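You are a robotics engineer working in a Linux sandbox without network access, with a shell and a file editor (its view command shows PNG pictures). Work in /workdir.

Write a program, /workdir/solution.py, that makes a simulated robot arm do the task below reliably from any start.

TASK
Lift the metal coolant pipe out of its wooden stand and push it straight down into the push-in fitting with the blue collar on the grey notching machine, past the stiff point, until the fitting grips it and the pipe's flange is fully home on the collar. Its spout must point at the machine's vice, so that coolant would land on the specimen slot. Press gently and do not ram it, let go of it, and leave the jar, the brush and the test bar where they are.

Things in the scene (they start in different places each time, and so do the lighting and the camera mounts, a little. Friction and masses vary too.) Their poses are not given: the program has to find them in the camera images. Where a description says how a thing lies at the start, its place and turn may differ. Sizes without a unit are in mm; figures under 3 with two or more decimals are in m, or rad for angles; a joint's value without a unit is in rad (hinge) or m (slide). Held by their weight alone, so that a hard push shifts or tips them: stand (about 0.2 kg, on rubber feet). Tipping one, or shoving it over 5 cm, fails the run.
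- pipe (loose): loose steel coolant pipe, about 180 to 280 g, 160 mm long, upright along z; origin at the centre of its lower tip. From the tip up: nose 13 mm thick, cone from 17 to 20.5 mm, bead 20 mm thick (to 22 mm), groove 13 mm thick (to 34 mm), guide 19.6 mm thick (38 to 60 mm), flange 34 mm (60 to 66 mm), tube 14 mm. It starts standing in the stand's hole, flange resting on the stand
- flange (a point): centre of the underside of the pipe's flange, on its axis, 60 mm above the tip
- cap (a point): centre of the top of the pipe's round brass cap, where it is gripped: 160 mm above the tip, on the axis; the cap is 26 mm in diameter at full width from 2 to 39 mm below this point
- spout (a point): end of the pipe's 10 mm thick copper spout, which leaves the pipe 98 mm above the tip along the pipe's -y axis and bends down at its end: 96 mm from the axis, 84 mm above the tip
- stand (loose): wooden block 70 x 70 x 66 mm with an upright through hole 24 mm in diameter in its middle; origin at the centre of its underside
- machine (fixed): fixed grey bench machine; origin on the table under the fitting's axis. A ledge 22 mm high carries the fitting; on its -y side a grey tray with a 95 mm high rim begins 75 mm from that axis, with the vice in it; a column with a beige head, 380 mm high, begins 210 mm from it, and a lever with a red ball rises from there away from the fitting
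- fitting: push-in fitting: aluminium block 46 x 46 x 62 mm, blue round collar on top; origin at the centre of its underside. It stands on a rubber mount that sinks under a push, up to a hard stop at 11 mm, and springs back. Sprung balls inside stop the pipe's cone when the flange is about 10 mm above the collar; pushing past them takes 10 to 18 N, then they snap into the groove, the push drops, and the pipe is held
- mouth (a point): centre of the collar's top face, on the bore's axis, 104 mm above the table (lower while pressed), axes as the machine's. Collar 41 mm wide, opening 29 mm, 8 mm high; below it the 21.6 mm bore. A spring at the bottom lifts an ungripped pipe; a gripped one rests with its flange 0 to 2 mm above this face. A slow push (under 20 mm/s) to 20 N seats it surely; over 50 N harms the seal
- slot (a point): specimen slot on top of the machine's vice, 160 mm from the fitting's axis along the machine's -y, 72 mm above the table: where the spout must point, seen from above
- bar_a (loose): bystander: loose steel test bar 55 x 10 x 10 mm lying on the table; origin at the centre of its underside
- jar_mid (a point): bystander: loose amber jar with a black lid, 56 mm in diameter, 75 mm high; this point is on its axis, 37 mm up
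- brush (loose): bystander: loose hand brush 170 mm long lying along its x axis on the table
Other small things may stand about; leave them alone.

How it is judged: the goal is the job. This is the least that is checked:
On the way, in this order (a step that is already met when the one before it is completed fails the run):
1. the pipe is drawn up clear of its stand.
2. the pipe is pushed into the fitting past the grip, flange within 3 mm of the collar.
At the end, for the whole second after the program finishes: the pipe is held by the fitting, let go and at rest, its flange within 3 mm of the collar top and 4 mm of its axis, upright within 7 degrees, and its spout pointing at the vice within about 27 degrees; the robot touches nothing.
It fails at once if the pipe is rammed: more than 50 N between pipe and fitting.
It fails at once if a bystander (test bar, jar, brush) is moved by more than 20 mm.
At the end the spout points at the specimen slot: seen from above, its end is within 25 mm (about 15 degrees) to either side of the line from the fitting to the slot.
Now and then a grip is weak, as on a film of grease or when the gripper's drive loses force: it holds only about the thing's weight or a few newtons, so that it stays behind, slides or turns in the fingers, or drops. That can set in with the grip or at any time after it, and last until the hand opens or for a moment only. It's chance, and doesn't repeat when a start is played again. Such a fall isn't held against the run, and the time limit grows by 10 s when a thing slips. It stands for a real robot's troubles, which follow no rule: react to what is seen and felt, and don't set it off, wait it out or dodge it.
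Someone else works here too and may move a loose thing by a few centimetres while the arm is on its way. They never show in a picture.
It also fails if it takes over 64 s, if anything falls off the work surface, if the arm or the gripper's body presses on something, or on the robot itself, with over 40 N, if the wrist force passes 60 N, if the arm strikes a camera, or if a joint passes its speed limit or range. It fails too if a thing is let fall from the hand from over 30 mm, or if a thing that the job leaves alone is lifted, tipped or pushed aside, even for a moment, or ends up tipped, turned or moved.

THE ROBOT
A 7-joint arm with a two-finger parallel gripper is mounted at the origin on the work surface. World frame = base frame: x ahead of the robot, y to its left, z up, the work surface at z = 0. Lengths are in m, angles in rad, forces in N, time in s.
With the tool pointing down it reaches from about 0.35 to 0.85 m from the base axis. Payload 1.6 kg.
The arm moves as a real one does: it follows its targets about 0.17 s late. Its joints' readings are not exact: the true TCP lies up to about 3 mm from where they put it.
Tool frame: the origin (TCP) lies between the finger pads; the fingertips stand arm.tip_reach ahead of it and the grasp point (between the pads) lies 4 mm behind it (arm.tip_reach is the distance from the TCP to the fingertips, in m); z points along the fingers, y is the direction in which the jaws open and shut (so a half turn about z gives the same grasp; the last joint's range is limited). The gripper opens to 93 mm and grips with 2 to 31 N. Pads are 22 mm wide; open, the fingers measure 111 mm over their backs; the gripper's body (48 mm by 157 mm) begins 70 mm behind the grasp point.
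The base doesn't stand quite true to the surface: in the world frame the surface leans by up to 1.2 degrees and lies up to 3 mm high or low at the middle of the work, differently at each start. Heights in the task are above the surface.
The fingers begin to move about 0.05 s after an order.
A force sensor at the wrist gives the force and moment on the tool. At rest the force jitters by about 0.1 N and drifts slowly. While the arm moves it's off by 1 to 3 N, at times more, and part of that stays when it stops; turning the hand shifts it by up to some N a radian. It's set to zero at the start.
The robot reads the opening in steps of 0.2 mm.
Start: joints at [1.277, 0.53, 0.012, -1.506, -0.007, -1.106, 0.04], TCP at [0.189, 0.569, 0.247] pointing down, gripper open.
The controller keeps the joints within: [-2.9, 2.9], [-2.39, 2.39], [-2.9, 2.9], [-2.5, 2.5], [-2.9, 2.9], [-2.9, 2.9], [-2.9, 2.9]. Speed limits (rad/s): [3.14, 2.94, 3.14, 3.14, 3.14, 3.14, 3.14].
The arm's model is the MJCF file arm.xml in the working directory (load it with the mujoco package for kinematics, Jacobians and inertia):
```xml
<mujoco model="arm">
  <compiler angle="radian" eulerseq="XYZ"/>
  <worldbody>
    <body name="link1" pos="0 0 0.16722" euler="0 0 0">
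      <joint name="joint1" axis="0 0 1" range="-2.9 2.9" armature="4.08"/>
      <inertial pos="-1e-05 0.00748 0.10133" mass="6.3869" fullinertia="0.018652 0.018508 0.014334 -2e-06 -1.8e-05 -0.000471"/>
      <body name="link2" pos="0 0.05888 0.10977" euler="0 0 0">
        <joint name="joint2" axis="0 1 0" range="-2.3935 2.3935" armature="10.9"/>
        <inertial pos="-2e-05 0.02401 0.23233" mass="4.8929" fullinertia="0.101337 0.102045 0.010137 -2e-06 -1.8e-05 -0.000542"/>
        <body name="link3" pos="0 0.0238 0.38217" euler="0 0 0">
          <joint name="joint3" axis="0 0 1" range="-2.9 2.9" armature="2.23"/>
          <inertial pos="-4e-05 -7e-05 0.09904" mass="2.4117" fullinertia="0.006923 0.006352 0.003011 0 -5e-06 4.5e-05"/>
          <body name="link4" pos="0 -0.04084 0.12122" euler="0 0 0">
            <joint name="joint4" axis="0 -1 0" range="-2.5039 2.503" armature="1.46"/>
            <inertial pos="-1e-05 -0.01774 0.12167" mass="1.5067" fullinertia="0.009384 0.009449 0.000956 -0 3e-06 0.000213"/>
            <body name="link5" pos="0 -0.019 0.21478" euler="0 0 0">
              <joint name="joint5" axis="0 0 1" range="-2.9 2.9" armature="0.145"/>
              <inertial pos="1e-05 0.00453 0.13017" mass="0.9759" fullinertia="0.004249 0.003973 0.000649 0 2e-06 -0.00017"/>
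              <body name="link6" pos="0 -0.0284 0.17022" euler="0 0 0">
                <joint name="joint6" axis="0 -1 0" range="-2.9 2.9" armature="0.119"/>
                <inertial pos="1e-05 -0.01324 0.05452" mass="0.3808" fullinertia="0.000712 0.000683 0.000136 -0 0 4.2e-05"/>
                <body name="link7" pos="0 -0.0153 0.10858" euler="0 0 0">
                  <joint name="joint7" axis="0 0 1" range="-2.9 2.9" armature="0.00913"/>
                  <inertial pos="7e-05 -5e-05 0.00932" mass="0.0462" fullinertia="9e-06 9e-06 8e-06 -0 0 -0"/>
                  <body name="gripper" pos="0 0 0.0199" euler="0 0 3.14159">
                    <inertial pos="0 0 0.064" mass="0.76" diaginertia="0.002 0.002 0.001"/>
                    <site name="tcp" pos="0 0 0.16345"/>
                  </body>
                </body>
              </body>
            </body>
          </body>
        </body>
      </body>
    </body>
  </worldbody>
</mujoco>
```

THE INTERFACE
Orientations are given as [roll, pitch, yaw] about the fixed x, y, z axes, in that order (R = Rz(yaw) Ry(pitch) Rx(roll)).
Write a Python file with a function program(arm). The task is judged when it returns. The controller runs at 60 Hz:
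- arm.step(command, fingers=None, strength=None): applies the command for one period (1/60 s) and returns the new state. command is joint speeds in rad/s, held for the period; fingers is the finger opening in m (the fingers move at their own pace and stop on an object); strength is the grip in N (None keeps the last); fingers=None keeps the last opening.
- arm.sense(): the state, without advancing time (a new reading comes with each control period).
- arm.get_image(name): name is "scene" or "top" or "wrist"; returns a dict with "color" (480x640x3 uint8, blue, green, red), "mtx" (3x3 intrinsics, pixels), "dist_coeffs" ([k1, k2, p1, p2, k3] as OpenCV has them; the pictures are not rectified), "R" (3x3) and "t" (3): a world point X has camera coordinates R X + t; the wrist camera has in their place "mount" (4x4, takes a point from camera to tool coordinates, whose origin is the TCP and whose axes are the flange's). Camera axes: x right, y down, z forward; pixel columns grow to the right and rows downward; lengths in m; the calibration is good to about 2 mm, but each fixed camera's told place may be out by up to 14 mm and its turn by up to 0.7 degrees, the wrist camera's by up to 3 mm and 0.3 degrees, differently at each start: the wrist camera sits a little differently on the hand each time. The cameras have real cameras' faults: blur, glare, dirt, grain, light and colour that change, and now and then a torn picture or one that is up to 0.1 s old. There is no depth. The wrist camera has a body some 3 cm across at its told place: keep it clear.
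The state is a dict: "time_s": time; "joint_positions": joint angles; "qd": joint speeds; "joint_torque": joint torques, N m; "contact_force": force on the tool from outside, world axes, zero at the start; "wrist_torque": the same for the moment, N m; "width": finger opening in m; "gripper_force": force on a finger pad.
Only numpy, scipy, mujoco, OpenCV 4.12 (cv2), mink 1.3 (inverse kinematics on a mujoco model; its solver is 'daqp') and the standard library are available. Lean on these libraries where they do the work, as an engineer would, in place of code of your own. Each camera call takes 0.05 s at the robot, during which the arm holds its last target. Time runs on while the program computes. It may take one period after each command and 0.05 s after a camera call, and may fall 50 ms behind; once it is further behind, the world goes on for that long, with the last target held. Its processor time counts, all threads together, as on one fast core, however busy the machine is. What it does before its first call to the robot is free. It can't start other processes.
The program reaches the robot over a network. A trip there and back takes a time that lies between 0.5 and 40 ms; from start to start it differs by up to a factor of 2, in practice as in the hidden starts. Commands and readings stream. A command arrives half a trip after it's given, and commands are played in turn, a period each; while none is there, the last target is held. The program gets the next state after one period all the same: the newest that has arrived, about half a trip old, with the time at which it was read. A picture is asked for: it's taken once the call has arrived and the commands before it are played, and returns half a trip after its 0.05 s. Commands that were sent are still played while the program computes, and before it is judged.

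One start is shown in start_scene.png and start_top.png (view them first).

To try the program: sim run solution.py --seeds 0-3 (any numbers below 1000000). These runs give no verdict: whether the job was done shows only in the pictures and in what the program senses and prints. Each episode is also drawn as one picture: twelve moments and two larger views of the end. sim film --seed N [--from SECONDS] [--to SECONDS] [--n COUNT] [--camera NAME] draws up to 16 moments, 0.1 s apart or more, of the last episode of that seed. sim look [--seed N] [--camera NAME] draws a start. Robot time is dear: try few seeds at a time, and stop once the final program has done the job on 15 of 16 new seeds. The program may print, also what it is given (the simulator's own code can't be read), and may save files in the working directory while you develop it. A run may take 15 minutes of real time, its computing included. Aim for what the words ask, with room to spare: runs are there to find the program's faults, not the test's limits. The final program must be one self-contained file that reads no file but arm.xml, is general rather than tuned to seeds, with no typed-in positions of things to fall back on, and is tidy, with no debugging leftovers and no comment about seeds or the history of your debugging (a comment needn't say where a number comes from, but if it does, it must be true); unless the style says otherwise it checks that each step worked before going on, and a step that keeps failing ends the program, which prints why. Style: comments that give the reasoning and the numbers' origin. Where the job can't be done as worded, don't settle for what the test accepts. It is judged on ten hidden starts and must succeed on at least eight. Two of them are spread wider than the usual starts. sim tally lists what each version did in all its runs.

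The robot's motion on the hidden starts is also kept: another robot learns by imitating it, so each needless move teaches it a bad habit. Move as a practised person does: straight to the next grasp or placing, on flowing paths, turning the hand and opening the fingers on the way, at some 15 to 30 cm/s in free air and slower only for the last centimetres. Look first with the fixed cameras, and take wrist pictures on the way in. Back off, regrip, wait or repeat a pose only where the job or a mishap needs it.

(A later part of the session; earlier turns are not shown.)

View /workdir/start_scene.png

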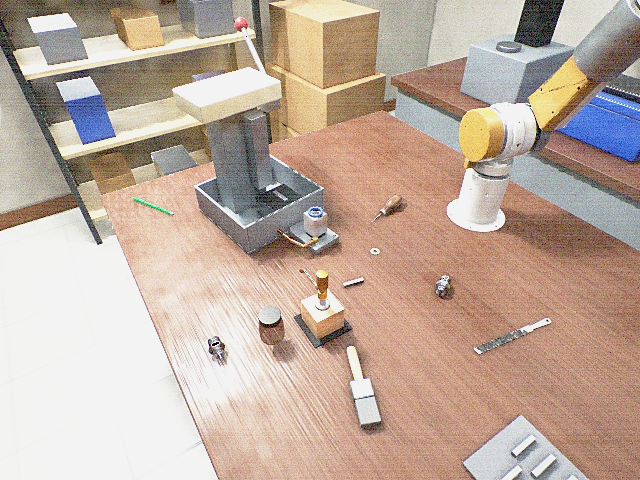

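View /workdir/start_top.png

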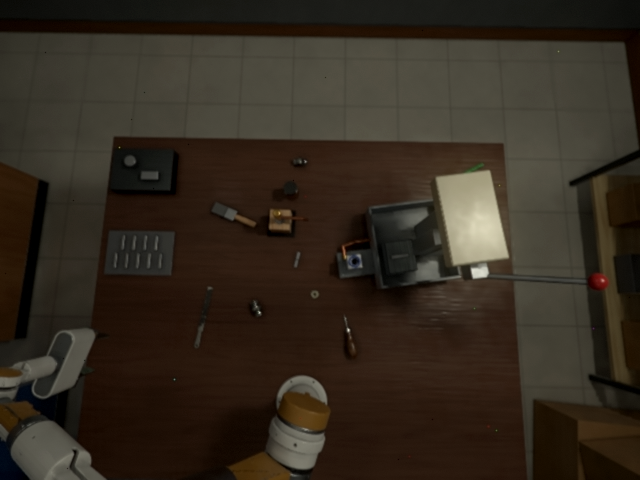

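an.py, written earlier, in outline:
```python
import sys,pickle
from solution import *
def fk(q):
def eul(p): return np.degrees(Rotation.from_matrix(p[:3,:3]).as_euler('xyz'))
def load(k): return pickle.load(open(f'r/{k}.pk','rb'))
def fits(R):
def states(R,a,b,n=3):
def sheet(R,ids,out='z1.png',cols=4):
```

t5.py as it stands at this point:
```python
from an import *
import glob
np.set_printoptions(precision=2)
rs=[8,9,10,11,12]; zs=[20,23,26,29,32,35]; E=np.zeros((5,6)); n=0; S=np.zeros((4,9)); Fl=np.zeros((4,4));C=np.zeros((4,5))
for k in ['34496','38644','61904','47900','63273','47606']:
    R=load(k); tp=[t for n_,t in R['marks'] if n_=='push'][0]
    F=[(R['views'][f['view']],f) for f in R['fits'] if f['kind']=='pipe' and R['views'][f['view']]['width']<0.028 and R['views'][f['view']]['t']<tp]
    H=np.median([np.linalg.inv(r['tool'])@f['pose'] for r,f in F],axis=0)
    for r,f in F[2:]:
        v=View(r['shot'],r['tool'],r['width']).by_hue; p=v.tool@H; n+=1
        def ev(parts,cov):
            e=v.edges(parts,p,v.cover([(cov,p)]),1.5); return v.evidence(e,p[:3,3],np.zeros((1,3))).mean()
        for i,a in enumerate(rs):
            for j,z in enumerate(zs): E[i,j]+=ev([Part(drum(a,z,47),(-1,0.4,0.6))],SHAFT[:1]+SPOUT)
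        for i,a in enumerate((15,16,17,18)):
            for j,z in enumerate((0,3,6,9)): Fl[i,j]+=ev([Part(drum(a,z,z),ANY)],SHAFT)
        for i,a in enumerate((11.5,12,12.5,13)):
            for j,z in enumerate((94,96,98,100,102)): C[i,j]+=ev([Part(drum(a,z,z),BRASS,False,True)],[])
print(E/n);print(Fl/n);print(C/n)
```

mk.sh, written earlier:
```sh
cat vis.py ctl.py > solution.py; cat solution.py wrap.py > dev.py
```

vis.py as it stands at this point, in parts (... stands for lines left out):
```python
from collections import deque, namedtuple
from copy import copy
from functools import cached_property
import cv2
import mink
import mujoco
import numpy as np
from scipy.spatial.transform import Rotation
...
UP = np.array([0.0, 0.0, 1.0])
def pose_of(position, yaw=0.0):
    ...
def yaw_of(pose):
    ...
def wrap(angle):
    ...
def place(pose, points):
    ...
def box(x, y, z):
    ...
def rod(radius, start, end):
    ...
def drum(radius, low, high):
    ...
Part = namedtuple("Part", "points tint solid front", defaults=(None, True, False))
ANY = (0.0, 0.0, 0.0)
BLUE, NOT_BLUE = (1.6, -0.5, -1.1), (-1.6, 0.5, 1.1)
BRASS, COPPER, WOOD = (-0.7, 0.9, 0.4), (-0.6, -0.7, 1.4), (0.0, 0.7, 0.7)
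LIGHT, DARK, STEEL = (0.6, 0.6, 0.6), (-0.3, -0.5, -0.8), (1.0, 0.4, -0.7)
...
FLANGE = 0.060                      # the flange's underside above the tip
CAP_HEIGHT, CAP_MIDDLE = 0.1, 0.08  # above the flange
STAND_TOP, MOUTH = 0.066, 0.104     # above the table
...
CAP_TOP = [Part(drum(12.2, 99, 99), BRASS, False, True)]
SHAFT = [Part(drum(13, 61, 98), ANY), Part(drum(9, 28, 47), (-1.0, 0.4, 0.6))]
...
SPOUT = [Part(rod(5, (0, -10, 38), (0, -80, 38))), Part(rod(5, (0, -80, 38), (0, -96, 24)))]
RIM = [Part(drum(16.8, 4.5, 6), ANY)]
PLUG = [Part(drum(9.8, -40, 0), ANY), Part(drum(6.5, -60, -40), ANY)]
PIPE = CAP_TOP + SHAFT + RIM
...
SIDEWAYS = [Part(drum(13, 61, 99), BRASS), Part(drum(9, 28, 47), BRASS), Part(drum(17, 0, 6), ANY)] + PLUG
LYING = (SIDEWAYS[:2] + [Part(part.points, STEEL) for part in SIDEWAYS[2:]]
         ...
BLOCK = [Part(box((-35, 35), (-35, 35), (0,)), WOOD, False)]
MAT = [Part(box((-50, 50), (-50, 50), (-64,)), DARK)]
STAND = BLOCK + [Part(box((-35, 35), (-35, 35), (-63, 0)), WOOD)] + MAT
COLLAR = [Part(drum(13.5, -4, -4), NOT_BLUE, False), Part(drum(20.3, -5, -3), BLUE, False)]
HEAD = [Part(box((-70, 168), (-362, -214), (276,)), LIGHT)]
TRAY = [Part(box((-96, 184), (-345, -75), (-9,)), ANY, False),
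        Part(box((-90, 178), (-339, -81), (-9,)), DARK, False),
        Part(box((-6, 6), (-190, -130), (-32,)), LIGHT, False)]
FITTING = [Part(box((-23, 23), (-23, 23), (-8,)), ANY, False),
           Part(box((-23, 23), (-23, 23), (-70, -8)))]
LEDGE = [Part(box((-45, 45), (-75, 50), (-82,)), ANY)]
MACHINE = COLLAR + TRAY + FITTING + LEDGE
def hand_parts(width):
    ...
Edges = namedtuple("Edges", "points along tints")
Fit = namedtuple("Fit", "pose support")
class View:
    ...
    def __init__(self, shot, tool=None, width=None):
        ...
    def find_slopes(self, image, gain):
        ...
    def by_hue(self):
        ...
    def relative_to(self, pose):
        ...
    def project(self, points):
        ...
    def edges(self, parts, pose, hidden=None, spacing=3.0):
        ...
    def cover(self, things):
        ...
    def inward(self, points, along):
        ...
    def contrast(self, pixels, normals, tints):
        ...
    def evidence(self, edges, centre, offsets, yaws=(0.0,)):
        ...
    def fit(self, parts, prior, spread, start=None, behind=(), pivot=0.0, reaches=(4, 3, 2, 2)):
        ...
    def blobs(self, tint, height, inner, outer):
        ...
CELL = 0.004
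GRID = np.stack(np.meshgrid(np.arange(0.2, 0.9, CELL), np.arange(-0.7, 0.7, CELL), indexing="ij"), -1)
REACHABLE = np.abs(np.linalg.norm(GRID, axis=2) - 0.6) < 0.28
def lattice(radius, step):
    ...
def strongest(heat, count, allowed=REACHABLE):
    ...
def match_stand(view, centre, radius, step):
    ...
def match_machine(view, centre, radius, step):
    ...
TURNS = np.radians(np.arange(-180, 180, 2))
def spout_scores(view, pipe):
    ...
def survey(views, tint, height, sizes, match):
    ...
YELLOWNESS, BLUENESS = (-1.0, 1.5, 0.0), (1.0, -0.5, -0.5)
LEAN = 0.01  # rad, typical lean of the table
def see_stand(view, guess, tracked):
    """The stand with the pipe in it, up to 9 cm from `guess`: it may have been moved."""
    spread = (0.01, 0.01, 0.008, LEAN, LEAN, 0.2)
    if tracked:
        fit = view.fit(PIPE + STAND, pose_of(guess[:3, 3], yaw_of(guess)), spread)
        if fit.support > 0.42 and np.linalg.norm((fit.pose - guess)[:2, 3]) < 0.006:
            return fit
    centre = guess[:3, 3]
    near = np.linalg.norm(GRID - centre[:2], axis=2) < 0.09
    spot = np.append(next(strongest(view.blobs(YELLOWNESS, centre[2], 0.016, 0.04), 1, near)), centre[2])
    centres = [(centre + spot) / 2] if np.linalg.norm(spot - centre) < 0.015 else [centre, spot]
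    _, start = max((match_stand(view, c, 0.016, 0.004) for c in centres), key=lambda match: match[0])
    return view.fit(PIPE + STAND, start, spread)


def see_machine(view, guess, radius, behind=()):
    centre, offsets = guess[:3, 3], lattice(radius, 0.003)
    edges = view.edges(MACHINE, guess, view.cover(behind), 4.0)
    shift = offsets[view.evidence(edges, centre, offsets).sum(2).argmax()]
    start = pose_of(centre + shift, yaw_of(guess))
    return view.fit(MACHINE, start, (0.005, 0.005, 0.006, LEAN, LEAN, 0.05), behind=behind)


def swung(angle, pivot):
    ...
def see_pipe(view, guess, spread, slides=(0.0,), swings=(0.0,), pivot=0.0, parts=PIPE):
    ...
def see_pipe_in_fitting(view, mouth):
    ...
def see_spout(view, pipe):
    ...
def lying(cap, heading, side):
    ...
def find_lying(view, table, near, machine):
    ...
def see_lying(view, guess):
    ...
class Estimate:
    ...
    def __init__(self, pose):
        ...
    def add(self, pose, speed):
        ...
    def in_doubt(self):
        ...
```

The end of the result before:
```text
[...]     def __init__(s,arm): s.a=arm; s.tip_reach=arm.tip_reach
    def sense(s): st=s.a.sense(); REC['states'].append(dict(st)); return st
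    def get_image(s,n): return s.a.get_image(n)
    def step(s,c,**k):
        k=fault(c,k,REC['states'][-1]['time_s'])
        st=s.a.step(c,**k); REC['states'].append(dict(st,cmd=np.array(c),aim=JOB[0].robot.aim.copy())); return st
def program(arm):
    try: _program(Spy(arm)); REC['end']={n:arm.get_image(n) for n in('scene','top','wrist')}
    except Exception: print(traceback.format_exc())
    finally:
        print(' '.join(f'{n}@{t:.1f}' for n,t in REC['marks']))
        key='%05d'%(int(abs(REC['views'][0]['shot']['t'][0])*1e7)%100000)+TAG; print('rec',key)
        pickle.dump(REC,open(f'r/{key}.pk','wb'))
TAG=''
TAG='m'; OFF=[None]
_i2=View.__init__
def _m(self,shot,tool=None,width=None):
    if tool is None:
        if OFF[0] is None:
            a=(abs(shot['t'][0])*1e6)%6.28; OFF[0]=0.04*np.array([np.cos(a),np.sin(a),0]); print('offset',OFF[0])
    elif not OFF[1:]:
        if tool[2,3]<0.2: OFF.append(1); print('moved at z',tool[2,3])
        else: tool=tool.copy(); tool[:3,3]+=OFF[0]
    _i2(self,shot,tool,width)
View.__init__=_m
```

```bash
cd /workdir && ls -t r | head -30; k=$(ls -t r | grep -E '^[0-9]{5}\.pk' | head -1 | cut -c1-5); python an.py "R=load('$k'); fits(R); states(R,0,4.5,4); print(R['marks'])"; sim tally
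```

```text
41548m.pk
49110m.pk
85428m.pk
04216b.pk
89910b.pk
66295b.pk
74610b.pk
03175b.pk
60906b.pk
18239a.pk
59340c.pk
90921.pk
42673.pk
28582.pk
47606.pk
63273.pk
34496.pk
38644.pk
61904.pk
47900.pk
 2  2.00 stand   [510.2 161.8  63.3] [-1.2  0.2 69.9] 0.56  tcp [437.5 257.9 231.4]
 2  2.00 pipe    [509.5 163.3  63.3] [  0.1   0.2 -29.7] 0.37  tcp [437.5 257.9 231.4]
 3  2.36 stand   [514.2 157.3  63. ] [ 0.1  0.5 68.5] 0.61  tcp [488.8 191.3 220. ]
 3  2.36 pipe    [515.1 156.9  62.9] [ -0.5  -0.2 -32.9] 0.43  tcp [488.8 191.3 220. ]
 4  2.67 stand   [510.3 164.   65.4] [-1.  -1.  70.4] 0.60  tcp [506.5 167.4 194.9]
 4  2.67 pipe    [510.  163.4  65.4] [  0.2  -0.7 -30.2] 0.33  tcp [506.5 167.4 194.9]
 5  3.02 stand   [509.8 164.1  64.2] [-1.  -0.9 70.4] 0.58  tcp [510.6 164.4 180.2]
 5  3.02 pipe    [508.5 164.2  64.2] [  0.7  -0.3 -28.6] 0.45  tcp [510.6 164.4 180.2]
 6  3.34 stand   [509.7 164.1  64.2] [-1.  -0.9 70.6] 0.59  tcp [509.2 163.7 147.5]
 6  3.34 pipe    [508.2 164.4  64.1] [  0.8  -0.1 -28.5] 0.50  tcp [509.2 163.7 147.5]
 7  3.88 pipe    [507.5 166.2  64.2] [  0.1   0.8 -27.7] 0.53  tcp [509.2 163.8 140.2] held [-2.8 -1.2 76. ] [0.1 0.9 1. ]
 8  4.22 pipe    [505.2 165.8  70.7] [ -0.    0.8 -27.8] 0.53  tcp [507.2 163.7 146.8] held [-2.5 -1.2 76.1] [0.2 0.6 0.8]
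 9  4.58 pipe    [506.9 166.7 126.7] [  0.2   0.8 -27.3] 0.43  tcp [508.7 164.4 202.9] held [-2.8 -1.1 76.2] [0.1 0.9 1.2]
10  4.93 pipe    [512.1 139.9 176.3] [  0.3   0.6 -20.6] 0.48  tcp [514.  137.7 252.7] held [-2.8 -1.1 76.5] [0.2 0.8 1.4]
11  5.28 pipe    [527.4  54.5 189.9] [  0.3   0.6 -10.6] 0.45  tcp [529.6  52.7 266.4] held [-2.8 -1.2 76.5] [0.2 0.8 1.3]
11  5.28 machine [537.3 -29.3 103.3] [ 0.3 -1.2  2.3] 0.75  tcp [529.6  52.7 266.4]
12  5.63 pipe    [536.7 -10.2 189.8] [ 0.4  0.7 -1.5] 0.46  tcp [539.3 -11.8 266.5] held [-2.9 -1.4 76.6] [0.3 0.8 0.9]
12  5.63 machine [536.6 -28.4 103.4] [-0.4 -0.8  2.7] 0.76  tcp [539.3 -11.8 266.5]
13  5.98 pipe    [539.2 -26.7 182.5] [0.5 0.4 2.1] 0.50  tcp [541.6 -28.3 259.3] held [-2.7 -1.7 76.9] [0.5 0.7 0.8]
13  5.98 machine [536.1 -28.8  99.9] [-0.6 -0.7  3.1] 0.81  tcp [541.6 -28.3 259.3]
14  7.53 pipe    [535.4 -28.8 118. ] [0.7 2.  2.5] 0.54  tcp [539.8 -30.6 194.5] held [-4.4 -1.9 76.5] [0.6 1.9 0.6]
15  7.85 pipe    [535.4 -28.7 114.1] [0.8 2.1 2.5] 0.56  tcp [540.1 -30.7 190.4] held [-4.7 -2.2 76.3] [0.8 2.2 0.6]
16  8.17 pipe    [535.2 -28.6 109.7] [0.9 2.3 2.5] 0.57  tcp [540.2 -30.8 186. ] held [-5.  -2.4 76.2] [0.9 2.4 0.6]
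17  8.49 pipe    [535.4 -28.1 105.4] [1.  2.3 2.4] 0.55  tcp [540.4 -30.3 181.7] held [-5.1 -2.4 76.2] [1.  2.4 0.5]
18  8.81 pipe    [535.5 -28.1 101.8] [1.  2.4 2.4] 0.57  tcp [540.6 -30.2 177.9] held [-5.4 -2.4 76.2] [1.1 2.7 0.5]
19  9.12 pipe    [534.3 -27.8  96.8] [1.1 2.4 2.4] 0.58  tcp [539.5 -29.9 173.2] held [-5.3 -2.5 76.4] [1.2 2.5 0.5]
20  9.44 pipe    [535.  -27.6  92.9] [1.1 1.9 2.4] 0.57  tcp [539.5 -29.8 169.2] held [-4.7 -2.4 76.4] [1.2 2.1 0.5]
21  9.72 pipe    [535.4 -27.6  90.4] [1.1 1.8 2.4] 0.56  tcp [539.8 -29.8 166.8] held [-4.7 -2.5 76.4] [1.2 2.1 0.5]
22 11.14 machine [536.9 -28.1 102.8] [-0.2 -0.6  2.5] 0.79  tcp [538.6 -29.  229.1]
22 11.14 pipe    [535.7 -28.1  99.5] [0.2 0.4 0.6] 0.36  tcp [538.6 -29.  229.1]
23 11.24 machine [537.  -27.8 103.3] [-0.5 -0.5  2.6] 0.77  tcp [538.3 -29.  233.9]
23 11.24 pipe    [536.1 -27.7 100.6] [0.4 0.4 0. ] 0.36  tcp [538.3 -29.  233.9]
0.00 [189.1 569.1 245.9] [0. 0. 0.] [0. 0. 0.] [-0.  -0.  -0.1] 93.3 0.0
0.22 [189.1 569.1 245.9] [190.4 567.4 244.1] [0.  0.1 0. ] [-0.1  0.1  0. ] 92.1 0.0
0.28 [189.1 569.3 245.7] [193.9 563.  239.8] [-0.3  0.2  0.1] [ 0.2  0.1 -0.1] 78.9 0.0
0.35 [190.  568.6 244.3] [199.6 555.9 236.2] [-0.5  0.3 -0.6] [0.3 0.1 0. ] 67.8 0.0
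0.42 [192.7 564.9 241. ] [207.5 546.1 233.8] [-0.8  1.5 -1.1] [0.5 0.2 0.1] 64.9 0.0
0.48 [197.5 558.3 237.3] [217.5 533.6 232.4] [-0.1 -1.5 -0. ] [ 0.1  0.2 -0.1] 64.2 0.0
0.55 [204.5 549.5 234.4] [228.7 519.5 231.7] [-0.4  0.9  0.7] [ 0.2  0.2 -0.2] 64.1 0.0
0.62 [213.4 538.3 232.5] [239.9 505.5 231.3] [-0.9  0.2  1. ] [ 0.3  0.2 -0.1] 64.1 0.0
0.68 [223.8 525.5 231.7] [251.2 491.4 231.1] [-0.1  1.1 -0.3] [ 0.   0.  -0.1] 64.1 0.0
0.75 [234.9 511.9 231.4] [262.4 477.3 231. ] [-0.1  0.1  0.2] [ 0.1 -0.   0.1] 64.1 0.0
0.82 [246.2 498.1 231.4] [273.7 463.3 231. ] [ 0.4  1.6 -2.1] [ 0.   0.1 -0.1] 64.1 0.0
0.88 [257.5 484.1 231.4] [284.9 449.2 231. ] [ 0.6  1.6 -0.4] [ 0.  -0.  -0.1] 64.1 0.0
0.95 [268.8 470.1 231.4] [296.1 435.2 231. ] [ 0.2  0.2 -0.9] [ 0.1  0.2 -0. ] 64.1 0.0
1.02 [280.  456.1 231.4] [307.4 421.1 231. ] [ 0.1  1.4 -0.7] [0.1 0.2 0. ] 64.1 0.0
1.08 [291.2 442.  231.4] [318.6 407.  231. ] [ 0.6 -1.3 -2.7] [ 0.   0.1 -0. ] 64.1 0.0
1.15 [302.5 428.  231.3] [329.8 393.  231. ] [-0.5  0.3 -0.9] [-0.1 -0.  -0. ] 64.1 0.0
1.22 [313.7 413.9 231.3] [341.1 378.9 231. ] [-0.7 -0.5 -1.3] [-0.2  0.  -0.1] 64.1 0.0
1.28 [324.9 399.9 231.3] [352.3 364.8 231. ] [ 0.4 -0.4 -0.8] [0.  0.1 0. ] 64.1 0.0
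1.35 [336.2 385.8 231.3] [363.6 350.8 231. ] [-0.5 -1.3  1.7] [-0.1 -0.  -0.2] 64.1 0.0
1.42 [347.4 371.8 231.3] [374.8 336.7 231. ] [ 1.  -0.6 -0.2] [0.  0.1 0.1] 64.1 0.0
1.48 [358.6 357.7 231.3] [386.  322.7 231. ] [ 1.  -0.5 -1.6] [ 0.  -0.1 -0.1] 64.1 0.0
1.55 [369.9 343.7 231.3] [397.3 308.6 231. ] [ 0.4 -2.3 -0.9] [ 0.  -0.   0.1] 64.1 0.0
1.62 [381.1 329.6 231.3] [408.5 294.5 231. ] [-0.6 -0.3  1.1] [-0.   0.1  0.1] 64.1 0.0
1.68 [392.3 315.6 231.4] [419.7 280.5 231. ] [ 1.8 -0.   0.9] [-0.1  0.1 -0.2] 64.1 0.0
1.75 [403.3 301.4 231.3] [431.  266.4 231. ] [ 0.9 -1.4  1. ] [ 0.1 -0.   0.1] 64.1 0.0
1.82 [414.2 287.1 231.3] [442.2 252.3 231. ] [ 0.3 -0.7 -0.7] [ 0. -0. -0.] 64.1 0.0
1.88 [425.4 273.  231.4] [453.4 238.3 231. ] [-0.4 -1.9 -2.8] [-0.1 -0.  -0.3] 64.1 0.0
1.95 [436.6 259.  231.4] [468.9 218.9 231. ] [ 0.9 -3.  -0.3] [-0.  -0.  -0.1] 64.1 0.0
2.05 [454.1 237.3 231.5] [479.2 204.9 228.5] [-1.6 -0.7 -0.5] [-0.5 -0.3 -0.1] 64.1 0.0
2.12 [464.5 224.3 231. ] [486.7 194.6 223.5] [-1.4 -0.8  0.9] [-0.1 -0.  -0.1] 64.1 0.0
2.18 [473.9 211.7 229.2] [493.  186.  216.6] [-0.2 -0.7 -0.8] [-0.1  0.   0.1] 64.1 0.0
2.25 [482.3 200.5 225.4] [498.1 179.1 209.7] [ 1.1 -0.4  0.8] [-0.4 -0.2 -0.1] 64.1 0.0
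2.36 [493.1 185.5 215.7] [0. 0. 0.] [ 0.5  0.3 -0.9] [-0.3 -0.2 -0. ] 64.1 0.0
2.42 [498.2 178.7 209.3] [506.1 168.  195.8] [ 0.2 -1.9  0.6] [-0.4 -0.  -0.1] 64.1 0.0
2.49 [501.9 173.8 203.7] [507.7 165.9 192.6] [-0.6 -1.5 -1.2] [-0.2 -0.  -0.1] 64.1 0.0
2.56 [504.6 170.  198.9] [508.6 164.6 190.6] [-0.5 -0.5 -0.1] [-0.2 -0.1 -0.2] 64.1 0.0
2.62 [506.4 167.5 195.1] [509.1 163.9 189.4] [ 0.7 -0.6 -1.6] [-0.2 -0.  -0.1] 64.1 0.0
2.73 [508.1 165.5 191.7] [509.4 163.7 187.6] [ 0.3 -0.6 -0.8] [-0.   0.1  0. ] 64.1 0.0
2.79 [508.9 165.  190.6] [509.6 163.5 182.7] [ 0.1 -1.  -0.2] [-0.4  0.1 -0. ] 64.1 0.0
2.86 [509.8 164.7 189.1] [509.7 163.4 175. ] [ 0.3 -0.9  0.3] [-0.2 -0.2 -0.1] 64.1 0.0
2.92 [510.4 164.5 185.4] [509.7 163.4 166.3] [-0.2 -0.6 -0.4] [ 0.1  0.2 -0.1] 64.1 0.0
3.02 [510.5 164.2 174.9] [0. 0. 0.] [-0.  -1.1 -0. ] [-0.1 -0.1  0.1] 64.1 0.0
3.09 [509.8 163.8 166. ] [509.4 163.7 149.6] [-2.4 -1.  -1.1] [-0.1  0.  -0. ] 64.1 0.0
3.16 [509.3 163.6 158.3] [509.3 163.8 145.7] [-0.9 -0.2 -1.1] [-0.2  0.  -0.2] 64.1 0.0
3.23 [509.2 163.6 152.1] [509.3 163.8 143.1] [-0.1 -1.4 -0.6] [ 0.1 -0.2 -0.1] 64.1 0.0
3.29 [509.2 163.7 147.7] [509.3 163.8 141.5] [-0.3 -0.7 -1.1] [-0.  -0.1 -0.1] 64.1 0.0
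3.39 [509.4 163.8 143.9] [508.9 164.  140.5] [-0.6 -1.  -0.9] [-0.1  0.  -0. ] 64.1 0.0
3.46 [509.6 163.9 142.8] [508.7 164.1 139.8] [-0.5 -0.6 -0.5] [-0.2  0.1 -0.2] 64.1 0.0
3.52 [509.7 163.9 142.1] [508.6 164.2 139.5] [-0.1 -0.5 -0.4] [-0.   0.1 -0. ] 64.1 0.0
3.59 [509.5 163.9 141.4] [508.6 164.2 139.3] [-0.3 -0.4 -0.2] [-0.1 -0.   0.1] 64.1 0.0
3.66 [509.4 163.9 140.9] [508.5 164.2 139.2] [-0.3 -0.7 -0.4] [-0.1  0.2  0. ] 62.9 0.0
3.73 [509.3 163.9 140.5] [508.5 164.2 139.2] [-0.3 -0.4 -0.4] [0.1 0.  0.1] 49.9 0.0
3.79 [509.3 163.9 140.2] [508.5 164.2 139.2] [-0.2 -0.3 -0.5] [-0.   0.1 -0.1] 31.4 0.0
3.89 [509.2 163.8 140.2] [508.5 164.2 139.4] [-0.8 -1.2  2.2] [-1.7  1.  -0. ] 25.2 31.0
3.96 [509.2 163.8 140.2] [508.5 164.2 141.9] [-0.9 -1.4  2.3] [-2.4  1.4 -0.2] 25.2 31.0
4.03 [509.  163.9 140.2] [508.5 164.2 147.3] [ 0.  -1.1  0.2] [-1.4 -0.3 -0.2] 25.2 31.0
4.09 [507.8 163.7 141. ] [508.5 164.2 155.6] [-0.6 -0.3 -3.1] [0.3 0.2 0.1] 25.2 31.0
4.16 [507.2 163.7 144.7] [508.5 164.2 168.6] [ 1.4 -0.1 -4.7] [ 1.  -2.1  0. ] 25.2 31.0
4.26 [507.5 163.9 157.3] [508.5 164.2 183.5] [ 0.6 -1.  -3.4] [ 0.   0.1 -0.1] 25.2 31.0
4.33 [508.5 164.3 167.9] [508.5 164.2 194.8] [ 0.8 -0.9 -4.4] [ 0.1 -0.3 -0.1] 25.2 31.0
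4.39 [508.5 164.3 179.1] [508.5 164.2 206.2] [-0.6 -0.7 -3.2] [ 0.1  0.1 -0.1] 25.2 31.0
4.46 [508.7 164.3 190.6] [508.5 164.2 217.5] [-0.5 -0.4 -2.3] [ 0.  -0.1 -0.2] 25.2 31.0
[('survey', 0.0), ('grasp', 0.0), ('lift', 3.875), ('carry', 4.475), ('push', 6.0333), ('let_go', 9.825), ('check_result', 11.0583)]
versions 1-1: 18 runs
version 2, survey.py: 2 runs, on seeds 2-3; peak wrist force 1 N, highest fall 0 mm, largest shift of a thing to be left alone 0 mm
version 3, ins.py: 1 runs, on seeds 3; peak wrist force 33 N, highest fall 0 mm, largest shift of a thing to be left alone 0 mm
version 4, dev.py: 4 runs, on seeds 0-3; peak wrist force 61 N, highest fall 0 mm, largest shift of a thing to be left alone 0 mm
version 5, dev.py: 6 runs, on seeds 0,4-8; peak wrist force 28 N, highest fall 0 mm, largest shift of a thing to be left alone 0 mm
version 6, inj_a.py: 1 runs, on seeds 9; peak wrist force 5 N, highest fall 0 mm, largest shift of a thing to be left alone 0 mm
version 7, inj_b.py: 1 runs, on seeds 10; peak wrist force 4 N, highest fall 81 mm, largest shift of a thing to be left alone 0 mm
version 8, inj_c.py: 1 runs, on seeds 11; peak wrist force 27 N, highest fall 2 mm, largest shift of a thing to be left alone 0 mm
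version 9, inj_a.py: 1 runs, on seeds 9; peak wrist force 24 N, highest fall 0 mm, largest shift of a thing to be left alone 0 mm
version 10, inj_b.py: 3 runs, on seeds 10,12-13; peak wrist force 28 N, highest fall 82 mm, largest shift of a thing to be left alone 48 mm
version 11, inj_b.py: 3 runs, on seeds 10,12,14; peak wrist force 26 N, highest fall 93 mm, largest shift of a thing to be left alone 34 mm
version 12, inj_b.py: 4 runs, on seeds 12,14-16; peak wrist force 26 N, highest fall 93 mm, largest shift of a thing to be left alone 63 mm
version 13, inj_m.py: 3 runs, on seeds 17-19; peak wrist force 63 N, highest fall 0 mm, largest shift of a thing to be left alone 0 mm
The program as it stands hasn't run.
```

```bash
cd /workdir && for k in 41548m 49110m 85428m; do echo $k; python an.py "R=load('$k'); fits(R)" | head -16; done
```

```text
41548m
 2  1.84 stand   [499.6 217.6  63.4] [ 0.3 -0.   7.6] 0.23  tcp [406.3 362.2 231.5]
 3  2.16 stand   [485.9 256.7  63.9] [ 0.1  0.3 45.3] 0.11  tcp [462.6 307.5 223.7]
 4  2.48 stand   [524.2 236.6  61.1] [ 0.3 -0.6  0.8] 0.47  tcp [516.2 248.5 194.6]
 4  2.48 pipe    [523.5 235.7  61.2] [ 0.1 -0.3 -0. ] 0.78  tcp [516.2 248.5 194.6]
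 5  2.77 stand   [520.9 240.   65.1] [ 0.1 -0.7  2.1] 0.49  tcp [522.5 241.3 185.3]
 5  2.77 pipe    [520.1 239.2  65.1] [ 0.1 -0.2 -0. ] 0.70  tcp [522.5 241.3 185.3]
 6  2.88 stand   [520.9 240.2  65.9] [-0.  -1.2  2.1] 0.49  tcp [522.9 237.7 183.1]
 6  2.88 pipe    [520.3 239.3  65.9] [ 0.1 -0.2 -0. ] 0.68  tcp [522.9 237.7 183.1]
 7  3.20 stand   [520.4 240.3  65. ] [ 0.2 -1.2  2.3] 0.48  tcp [522.6 237.4 175.9]
 7  3.20 pipe    [519.9 239.3  65.1] [ 0.1 -0.2 -0. ] 0.69  tcp [522.6 237.4 175.9]
 8  3.48 stand   [520.3 240.2  65.5] [ 0.4 -1.3  2.1] 0.49  tcp [519.7 238.7 148.5]
 8  3.48 pipe    [519.6 239.4  65.6] [ 0.2 -0.3 -0. ] 0.54  tcp [519.7 238.7 148.5]
 9  3.82 pipe    [520.2 238.8  66.3] [  0.1  -0.3 -14. ] 0.67  tcp [520.1 239.  142. ] held [ 0.   0.2 75.7] [ 0.1 -0.3 -0. ]
10  4.13 pipe    [519.9 239.4  64.4] [ -0.1  -0.9 -14. ] 0.59  tcp [518.6 238.5 145.6] held [ 1.3 -1.4 81.1] [ 0.  -1.1 -0. ]
11  4.28 pipe    [520.3 240.1  65.2] [  0.   -0.3 -14. ] 0.57  tcp [520.1 239.3 153.7] held [-0.1 -0.8 88.5] [-0.  -0.2  0. ]
12  4.58 stand   [520.2 240.1  65.1] [ 0.5 -1.1  2.6] 0.40  tcp [520.  239.4 148.6]
49110m
 2  2.09 stand   [592.7 240.8  69. ] [-0.5  0.5  0.1] 0.13  tcp [502.1 267.7 231.4]
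 3  2.42 stand   [593.6 214.   69.2] [0.1 0.2 3.8] 0.18  tcp [563.7 215.5 222.9]
 4  2.73 stand   [587.9 220.7  68.5] [ 0.6 -0.2  3.8] 0.54  tcp [587.1 230.8 194.5]
 4  2.73 pipe    [587.5 220.6  68.5] [-0.  -0.3  0. ] 0.59  tcp [587.1 230.8 194.5]
 5  3.02 stand   [587.2 220.7  67.2] [ 0.3 -0.2  4.3] 0.59  tcp [590.8 224.8 188.5]
 5  3.02 pipe    [586.6 220.5  67.2] [ 0.1 -0.3 -0. ] 0.68  tcp [590.8 224.8 188.5]
 6  3.33 stand   [587.3 220.6  63.2] [ 0.6 -0.4  4.2] 0.55  tcp [588.1 221.5 184.3]
 6  3.33 pipe    [586.5 220.2  63.3] [ 0.1 -0.4 -0. ] 0.63  tcp [588.1 221.5 184.3]
 7  3.65 stand   [587.1 220.7  67.2] [ 0.3 -0.7  3.9] 0.59  tcp [586.  220.3 151.5]
 7  3.65 pipe    [586.3 220.2  67.3] [ 0.2 -0.4 -0. ] 0.64  tcp [586.  220.3 151.5]
 8  4.02 pipe    [588.1 220.6  67.5] [ 0.1 -1.4  8. ] 0.72  tcp [586.6 220.5 143.5] held [ 1.3  0.1 75.9] [ 0.1 -1.3 -0. ]
 9  4.33 pipe    [585.9 219.2  71.4] [ 0.  -1.4  8. ] 0.68  tcp [584.4 219.5 147.4] held [ 1.9  0.4 76.1] [ 0.1 -1.7 -0. ]
10  4.65 pipe    [587.3 220.  121.6] [ 0.1 -1.   8. ] 0.80  tcp [586.4 220.2 197.5] held [ 0.7  0.4 75.9] [ 0.1 -0.9 -0. ]
11  4.97 pipe    [589.9 209.3 167.1] [ 0.2 -1.8  5.5] 0.64  tcp [588.1 209.3 243.4] held [ 1.5  0.3 76.3] [ 0.1 -1.6 -0. ]
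12  5.29 pipe    [596.5 141.8 178.2] [ 0.  -1.1 -1.4] 0.68  tcp [595.8 142.3 254.5] held [ 0.7  0.4 76.3] [ 0.1 -1.1 -0. ]
13  5.61 pipe    [606.1  56.5 179.2] [ 0.  -1.2 -8.4] 0.76  tcp [605.3  57.2 255.7] held [ 0.8  0.6 76.5] [ 0.1 -1.2 -0. ]
85428m
 2  2.16 stand   [558.2 109.2  70.1] [-0.5  0.2  5.5] 0.55  tcp [469.5 207.8 231.9]
 2  2.16 pipe    [558.2 108.4  70.2] [-0.  -0.1 -0. ] 0.75  tcp [469.5 207.8 231.9]
 3  2.48 stand   [558.  111.6  72.1] [-0.4  0.4  5.3] 0.57  tcp [520.1 138.3 233. ]
 3  2.48 pipe    [558.2 110.5  72.1] [0.1 0.1 0. ] 0.61  tcp [520.1 138.3 233. ]
 4  2.80 stand   [557.9 111.4  69.4] [0.8 0.9 5.8] 0.50  tcp [544.6  86.8 210.9]
 4  2.80 pipe    [557.6 111.   69.4] [0.1 0.  0. ] 0.65  tcp [544.6  86.8 210.9]
```

```bash
cd /workdir && cat > t5.py <<'E'
from an import *
import glob,time,os
rng=np.random.default_rng(0); cases=[]
for p in sorted(glob.glob('r/*.pk')):
    k=os.path.basename(p)[:-3]
    try: R=load(k)
    except Exception: continue
    lift=[t for n,t in R['marks'] if n=='lift']
    F=[f for f in R['fits'] if f['kind']=='stand' and R['views'][f['view']]['t']<(lift[0] if lift else 99)]
    if not F or F[-1]['support']<0.35 or k=='85428m': continue
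    for f in F:
        v=R['views'][f['view']]; tool=v['tool'].copy(); truth=F[-1]['pose'].copy()
        if k.endswith('m') and tool[2,3]>=0.2: continue
        if tool[2,3]>0.165: cases.append((k,f['view'],v,truth))
print(len(cases)); ok=0;n=0;T=0;bad=[]
for k,i,v,truth in cases:
    view=View(v['shot'],v['tool'],v['width']); good=0
    for j in range(4):
        a=rng.uniform(0,6.28); g=truth.copy(); g[:2,3]+=rng.uniform(0.01,0.06)*np.array([np.cos(a),np.sin(a)])
        t=time.process_time(); fit=see_stand(view,g,j%2); T+=time.process_time()-t
        e=np.linalg.norm((fit.pose-truth)[:2,3]); good+=e<0.012 and fit.support>SEEN
        if e>=0.012 and fit.support>SEEN: print('FALSE',k,i,e,fit.support)
    ok+=good;n+=4
    if good<4: bad.append((k,i,int(good),round(np.linalg.norm((v['tool']-truth)[:2,3])*1000)))
print(ok,n,T/n,bad)
E
python t5.py
```

```text
75
FALSE 04216b 2 0.02051719648038405 0.5418848167539267
FALSE 04216b 2 0.02051719648038405 0.5418848167539267
FALSE 34496 3 0.015443257360291273 0.7376093294460642
FALSE 34496 3 0.015443257360291273 0.7376093294460642
FALSE 34496 3 0.015443257360291273 0.7376093294460642
FALSE 34496 3 0.015443257360291273 0.7376093294460642
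FALSE 41548m 6 0.021532738805507164 0.3182957393483709
FALSE 42673 4 0.016304533069584317 0.3378016085790885
FALSE 42673 4 0.016304533069584317 0.3378016085790885
FALSE 42673 4 0.016304533069584317 0.3378016085790885
FALSE 42673 4 0.016304533069584317 0.3378016085790885
FALSE 47606 2 0.014757050016314794 0.6397849462365591
FALSE 47606 2 0.014674760053173646 0.6353887399463807
FALSE 47606 2 0.014725796765779724 0.6353887399463807
FALSE 47606 5 0.01931605037753061 0.3233695652173913
FALSE 63273 2 0.02567516869951732 0.3573407202216066
FALSE 63273 5 0.020282936576991203 0.3010204081632653
FALSE 63273 5 0.020282936576991203 0.3010204081632653
FALSE 89910b 3 0.026244376158326255 0.37567567567567567
FALSE 89910b 3 0.02617394644956497 0.37669376693766937
FALSE 89910b 3 0.015733311289310856 0.5905292479108635
FALSE 89910b 3 0.02617394644956497 0.37669376693766937
FALSE 89910b 3 0.02617394644956497 0.37669376693766937
FALSE 89910b 3 0.02617394644956497 0.37669376693766937
FALSE 89910b 3 0.015745615700526207 0.5933147632311978
FALSE 89910b 3 0.02617394644956497 0.37669376693766937
148 300 0.04455202329333336 [('03175b', 3, 3, 47), ('03175b', 4, 1, 8), ('03175b', 4, 1, 8), ('04216b', 2, 0, 129), ('04216b', 3, 0, 49), ('04216b', 4, 3, 8), ('04216b', 4, 2, 8), ('04216b', 5, 1, 16), ('04216b', 6, 0, 12), ('18239a', 4, 3, 6), ('28582', 5, 0, 4), ('34496', 2, 1, 125), ('34496', 3, 0, 44), ('34496', 5, 0, 2), ('38644', 2, 1, 125), ('38644', 4, 1, 7), ('41548m', 4, 1, 9), ('41548m', 5, 3, 2), ('41548m', 6, 0, 4), ('41548m', 7, 2, 4), ('42673', 2, 3, 128), ('42673', 3, 0, 41), ('42673', 4, 0, 4), ('42673', 5, 1, 3), ('47606', 2, 0, 115), ('47606', 5, 0, 7), ('47900', 2, 3, 122), ('47900', 4, 0, 4), ('49110m', 4, 2, 10), ('49110m', 5, 1, 6), ('49110m', 6, 2, 1), ('59340c', 2, 0, 127), ('59340c', 5, 2, 4), ('60906b', 2, 0, 129), ('61904', 2, 0, 122), ('61904', 4, 0, 3), ('63273', 2, 2, 130), ('63273', 5, 1, 1), ('66295b', 3, 1, 44), ('66295b', 3, 0, 44), ('66295b', 4, 0, 2), ('74610b', 2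, 1, 128), ('74610b', 3, 3, 46), ('74610b', 4, 0, 6), ('89910b', 2, 2, 124), ('89910b', 3, 0, 48), ('89910b', 3, 0, 48), ('89910b', 4, 1, 26), ('89910b', 4, 3, 26), ('89910b', 5, 3, 3), ('90921', 2, 3, 118), ('90921', 4, 2, 5), ('90921', 5, 1, 1)]
```

```bash
cd /workdir && cat > t6.py <<'E'
from an import *
import glob,time,os
def cases():
    out=[];seen=set()
    for p in sorted(glob.glob('r/*.pk')):
        k=os.path.basename(p)[:-3]
        try: R=load(k)
        except Exception: continue
        lift=[t for n,t in R['marks'] if n=='lift']
        F=[f for f in R['fits'] if f['kind']=='stand' and R['views'][f['view']]['t']<(lift[0] if lift else 99)]
        if not F or F[-1]['support']<0.35 or k=='85428m': continue
        for f in F:
            v=R['views'][f['view']]; tool=v['tool']; truth=F[-1]['pose'].copy()
            if (k,f['view']) in seen: continue
            seen.add((k,f['view']))
            if k.endswith('m') and tool[2,3]>=0.2:
                continue
            if f['support']>0.42: truth=f['pose']
            if tool[2,3]>0.165: out.append((k,f['view'],v,truth))
    return out
if __name__=='__main__':
    A=[]
    for k,i,v,truth in cases():
        if (k,i) not in [('04216b',2),('04216b',3),('04216b',6),('28582',5),('42673',3),('42673',4),('47606',2),('61904',4),('89910b',3),('59340c',2),('66295b',4),('47900',4)]: continue
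        view=View(v['shot'],v['tool'],v['width'])
        im=cv2.resize(np.clip(view.image*85,0,255).astype(np.uint8),(480,360),interpolation=cv2.INTER_CUBIC)
        near=np.linalg.norm(GRID-truth[:2,3],axis=2)<0.12
        for j,s in enumerate(strongest(view.blobs(YELLOWNESS,truth[2,3],0.016,0.04),3,near)):
            u=view.project(np.append(s,truth[2,3]))*1.5; cv2.circle(im,tuple(int(x) for x in u),8-2*j,(0,0,255),-1)
        u=view.project(truth[:3,3])*1.5; cv2.circle(im,tuple(int(x) for x in u),4,(0,255,0),-1)
        cv2.putText(im,f'{k} {i}',(5,15),0,0.5,(255,255,255)); A.append(im)
    while len(A)%4: A.append(A[0]*0)
    cv2.imwrite('z1.png',np.vstack([np.hstack(A[i:i+4]) for i in range(0,len(A),4)]))
E
python t6.py
```

View /workdir/z1.png

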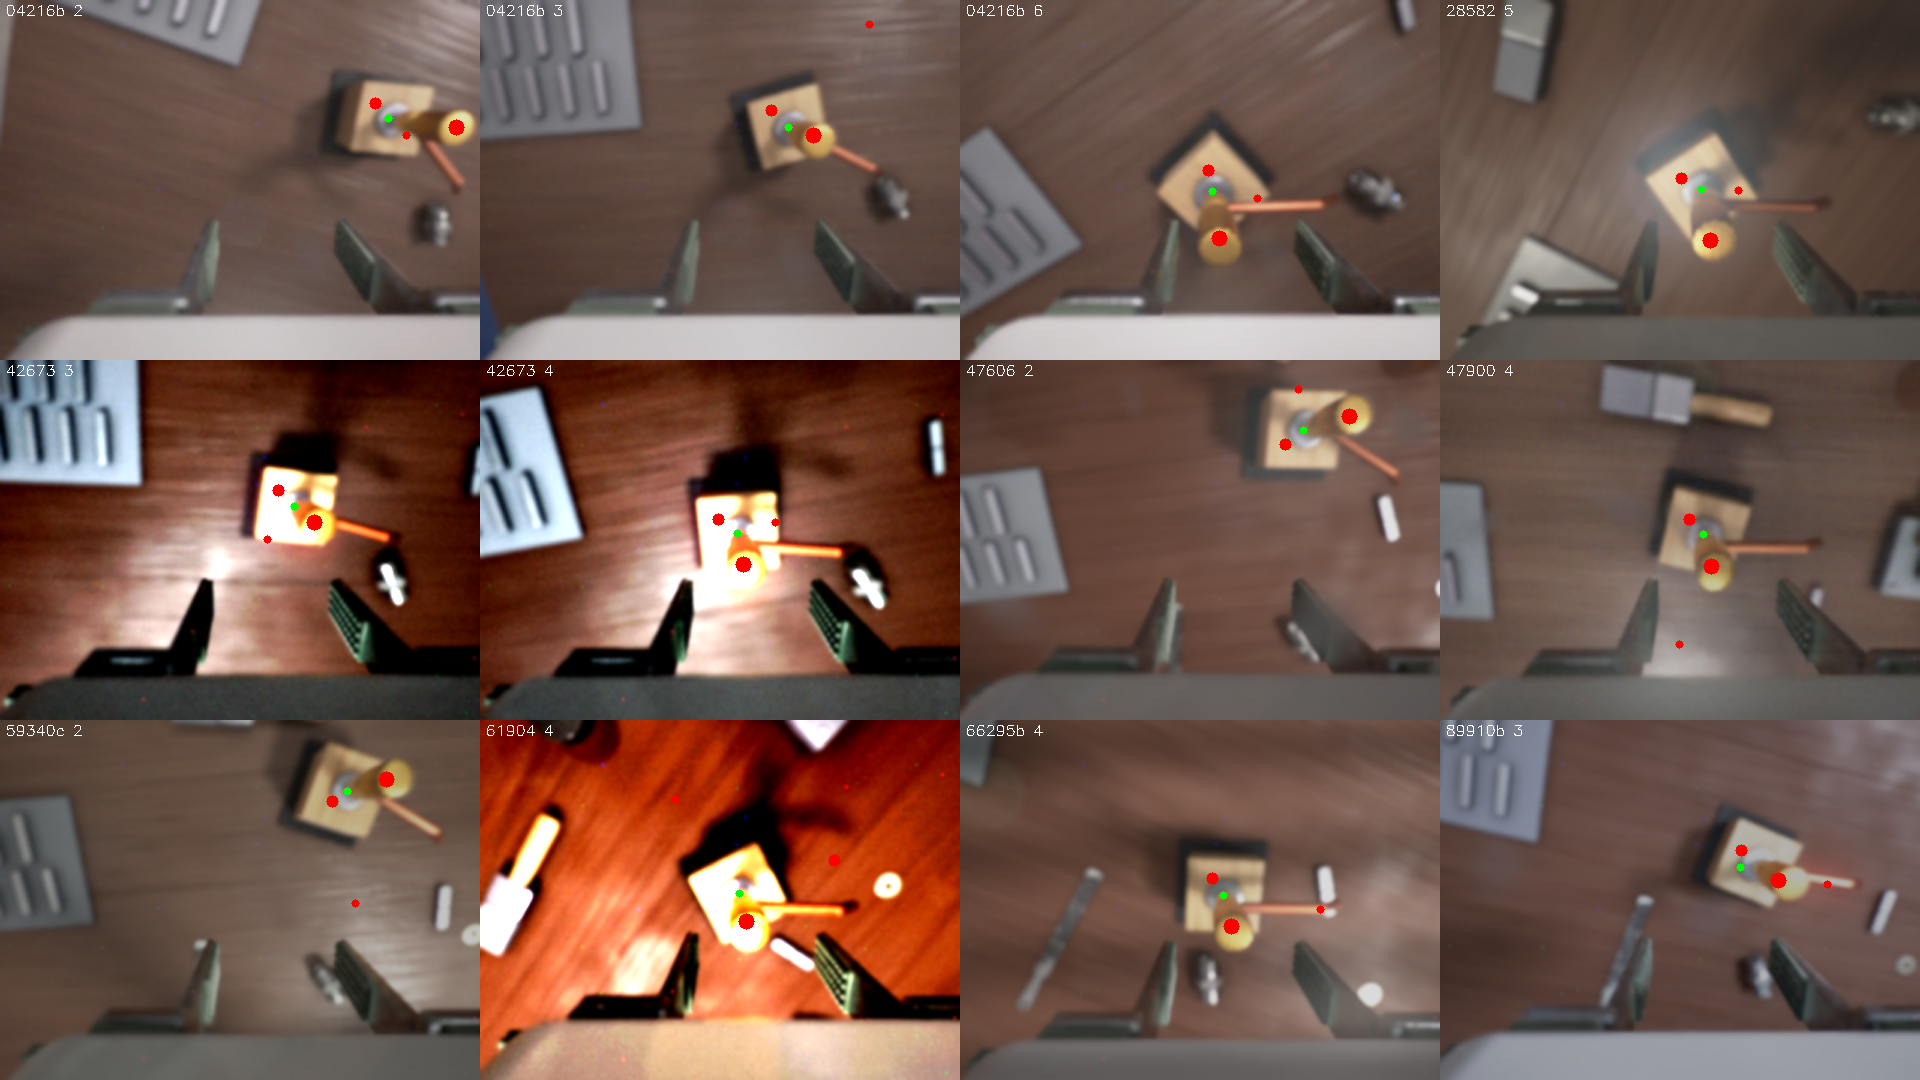

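```bash
cd /workdir && python - <<'E'
s=open('vis.py').read()
old=s[s.index('    centre = guess[:3, 3]\n    near = np.linalg.norm(GRID - centre[:2], axis=2) < 0.09'):s.index('def see_machine')]
new='''    # From the hand, the yellowest spot is the cap; the block's wood comes next.
    centre = guess[:3, 3]
    near = np.linalg.norm(GRID - centre[:2], axis=2) < 0.09
    cap = next(strongest(view.blobs(YELLOWNESS, centre[2] + CAP_HEIGHT, 0.007, 0.02), 1, near))
    centres = [np.append(cap, centre[2]), centre][:1 if np.linalg.norm(cap - centre[:2]) < 0.008 else 2]
    _, start = max((match_stand(view, c, 0.012, 0.003) for c in centres), key=lambda match: match[0])
    return view.fit(PIPE + STAND, start, spread)


'''
open('vis.py','w').write(s.replace(old,new))
E
sh mk.sh; cat > t5.py <<'E'
from t6 import *
rng=np.random.default_rng(0); C=cases()
print(len(C)); ok=0;n=0;T=0;bad=[]
for k,i,v,truth in C:
    view=View(v['shot'],v['tool'],v['width']); good=0
    for j in range(4):
        a=rng.uniform(0,6.28); g=truth.copy(); g[:2,3]+=rng.uniform(0.01,0.07)*np.array([np.cos(a),np.sin(a)])
        t=time.process_time(); fit=see_stand(view,g,j%2); T+=time.process_time()-t
        e=np.linalg.norm((fit.pose-truth)[:2,3]); good+=e<0.006 and fit.support>SEEN
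        if e>=0.006 and fit.support>SEEN: print('OFF',k,i,round(e*1000),round(fit.support,2))
    ok+=good;n+=4
    if good<4: bad.append((k,i,int(good),round(np.linalg.norm((v['tool']-truth)[:2,3])*1000)))
print(ok,n,T/n,bad)
E
python t5.py
```

```text
68
OFF 89910b 3 16 0.59
OFF 89910b 3 16 0.59
OFF 89910b 3 16 0.59
OFF 89910b 3 16 0.59
263 272 0.03282747526838233 [('60906b', 4, 1, 8), ('66295b', 2, 2, 137), ('89910b', 3, 0, 48)]
```

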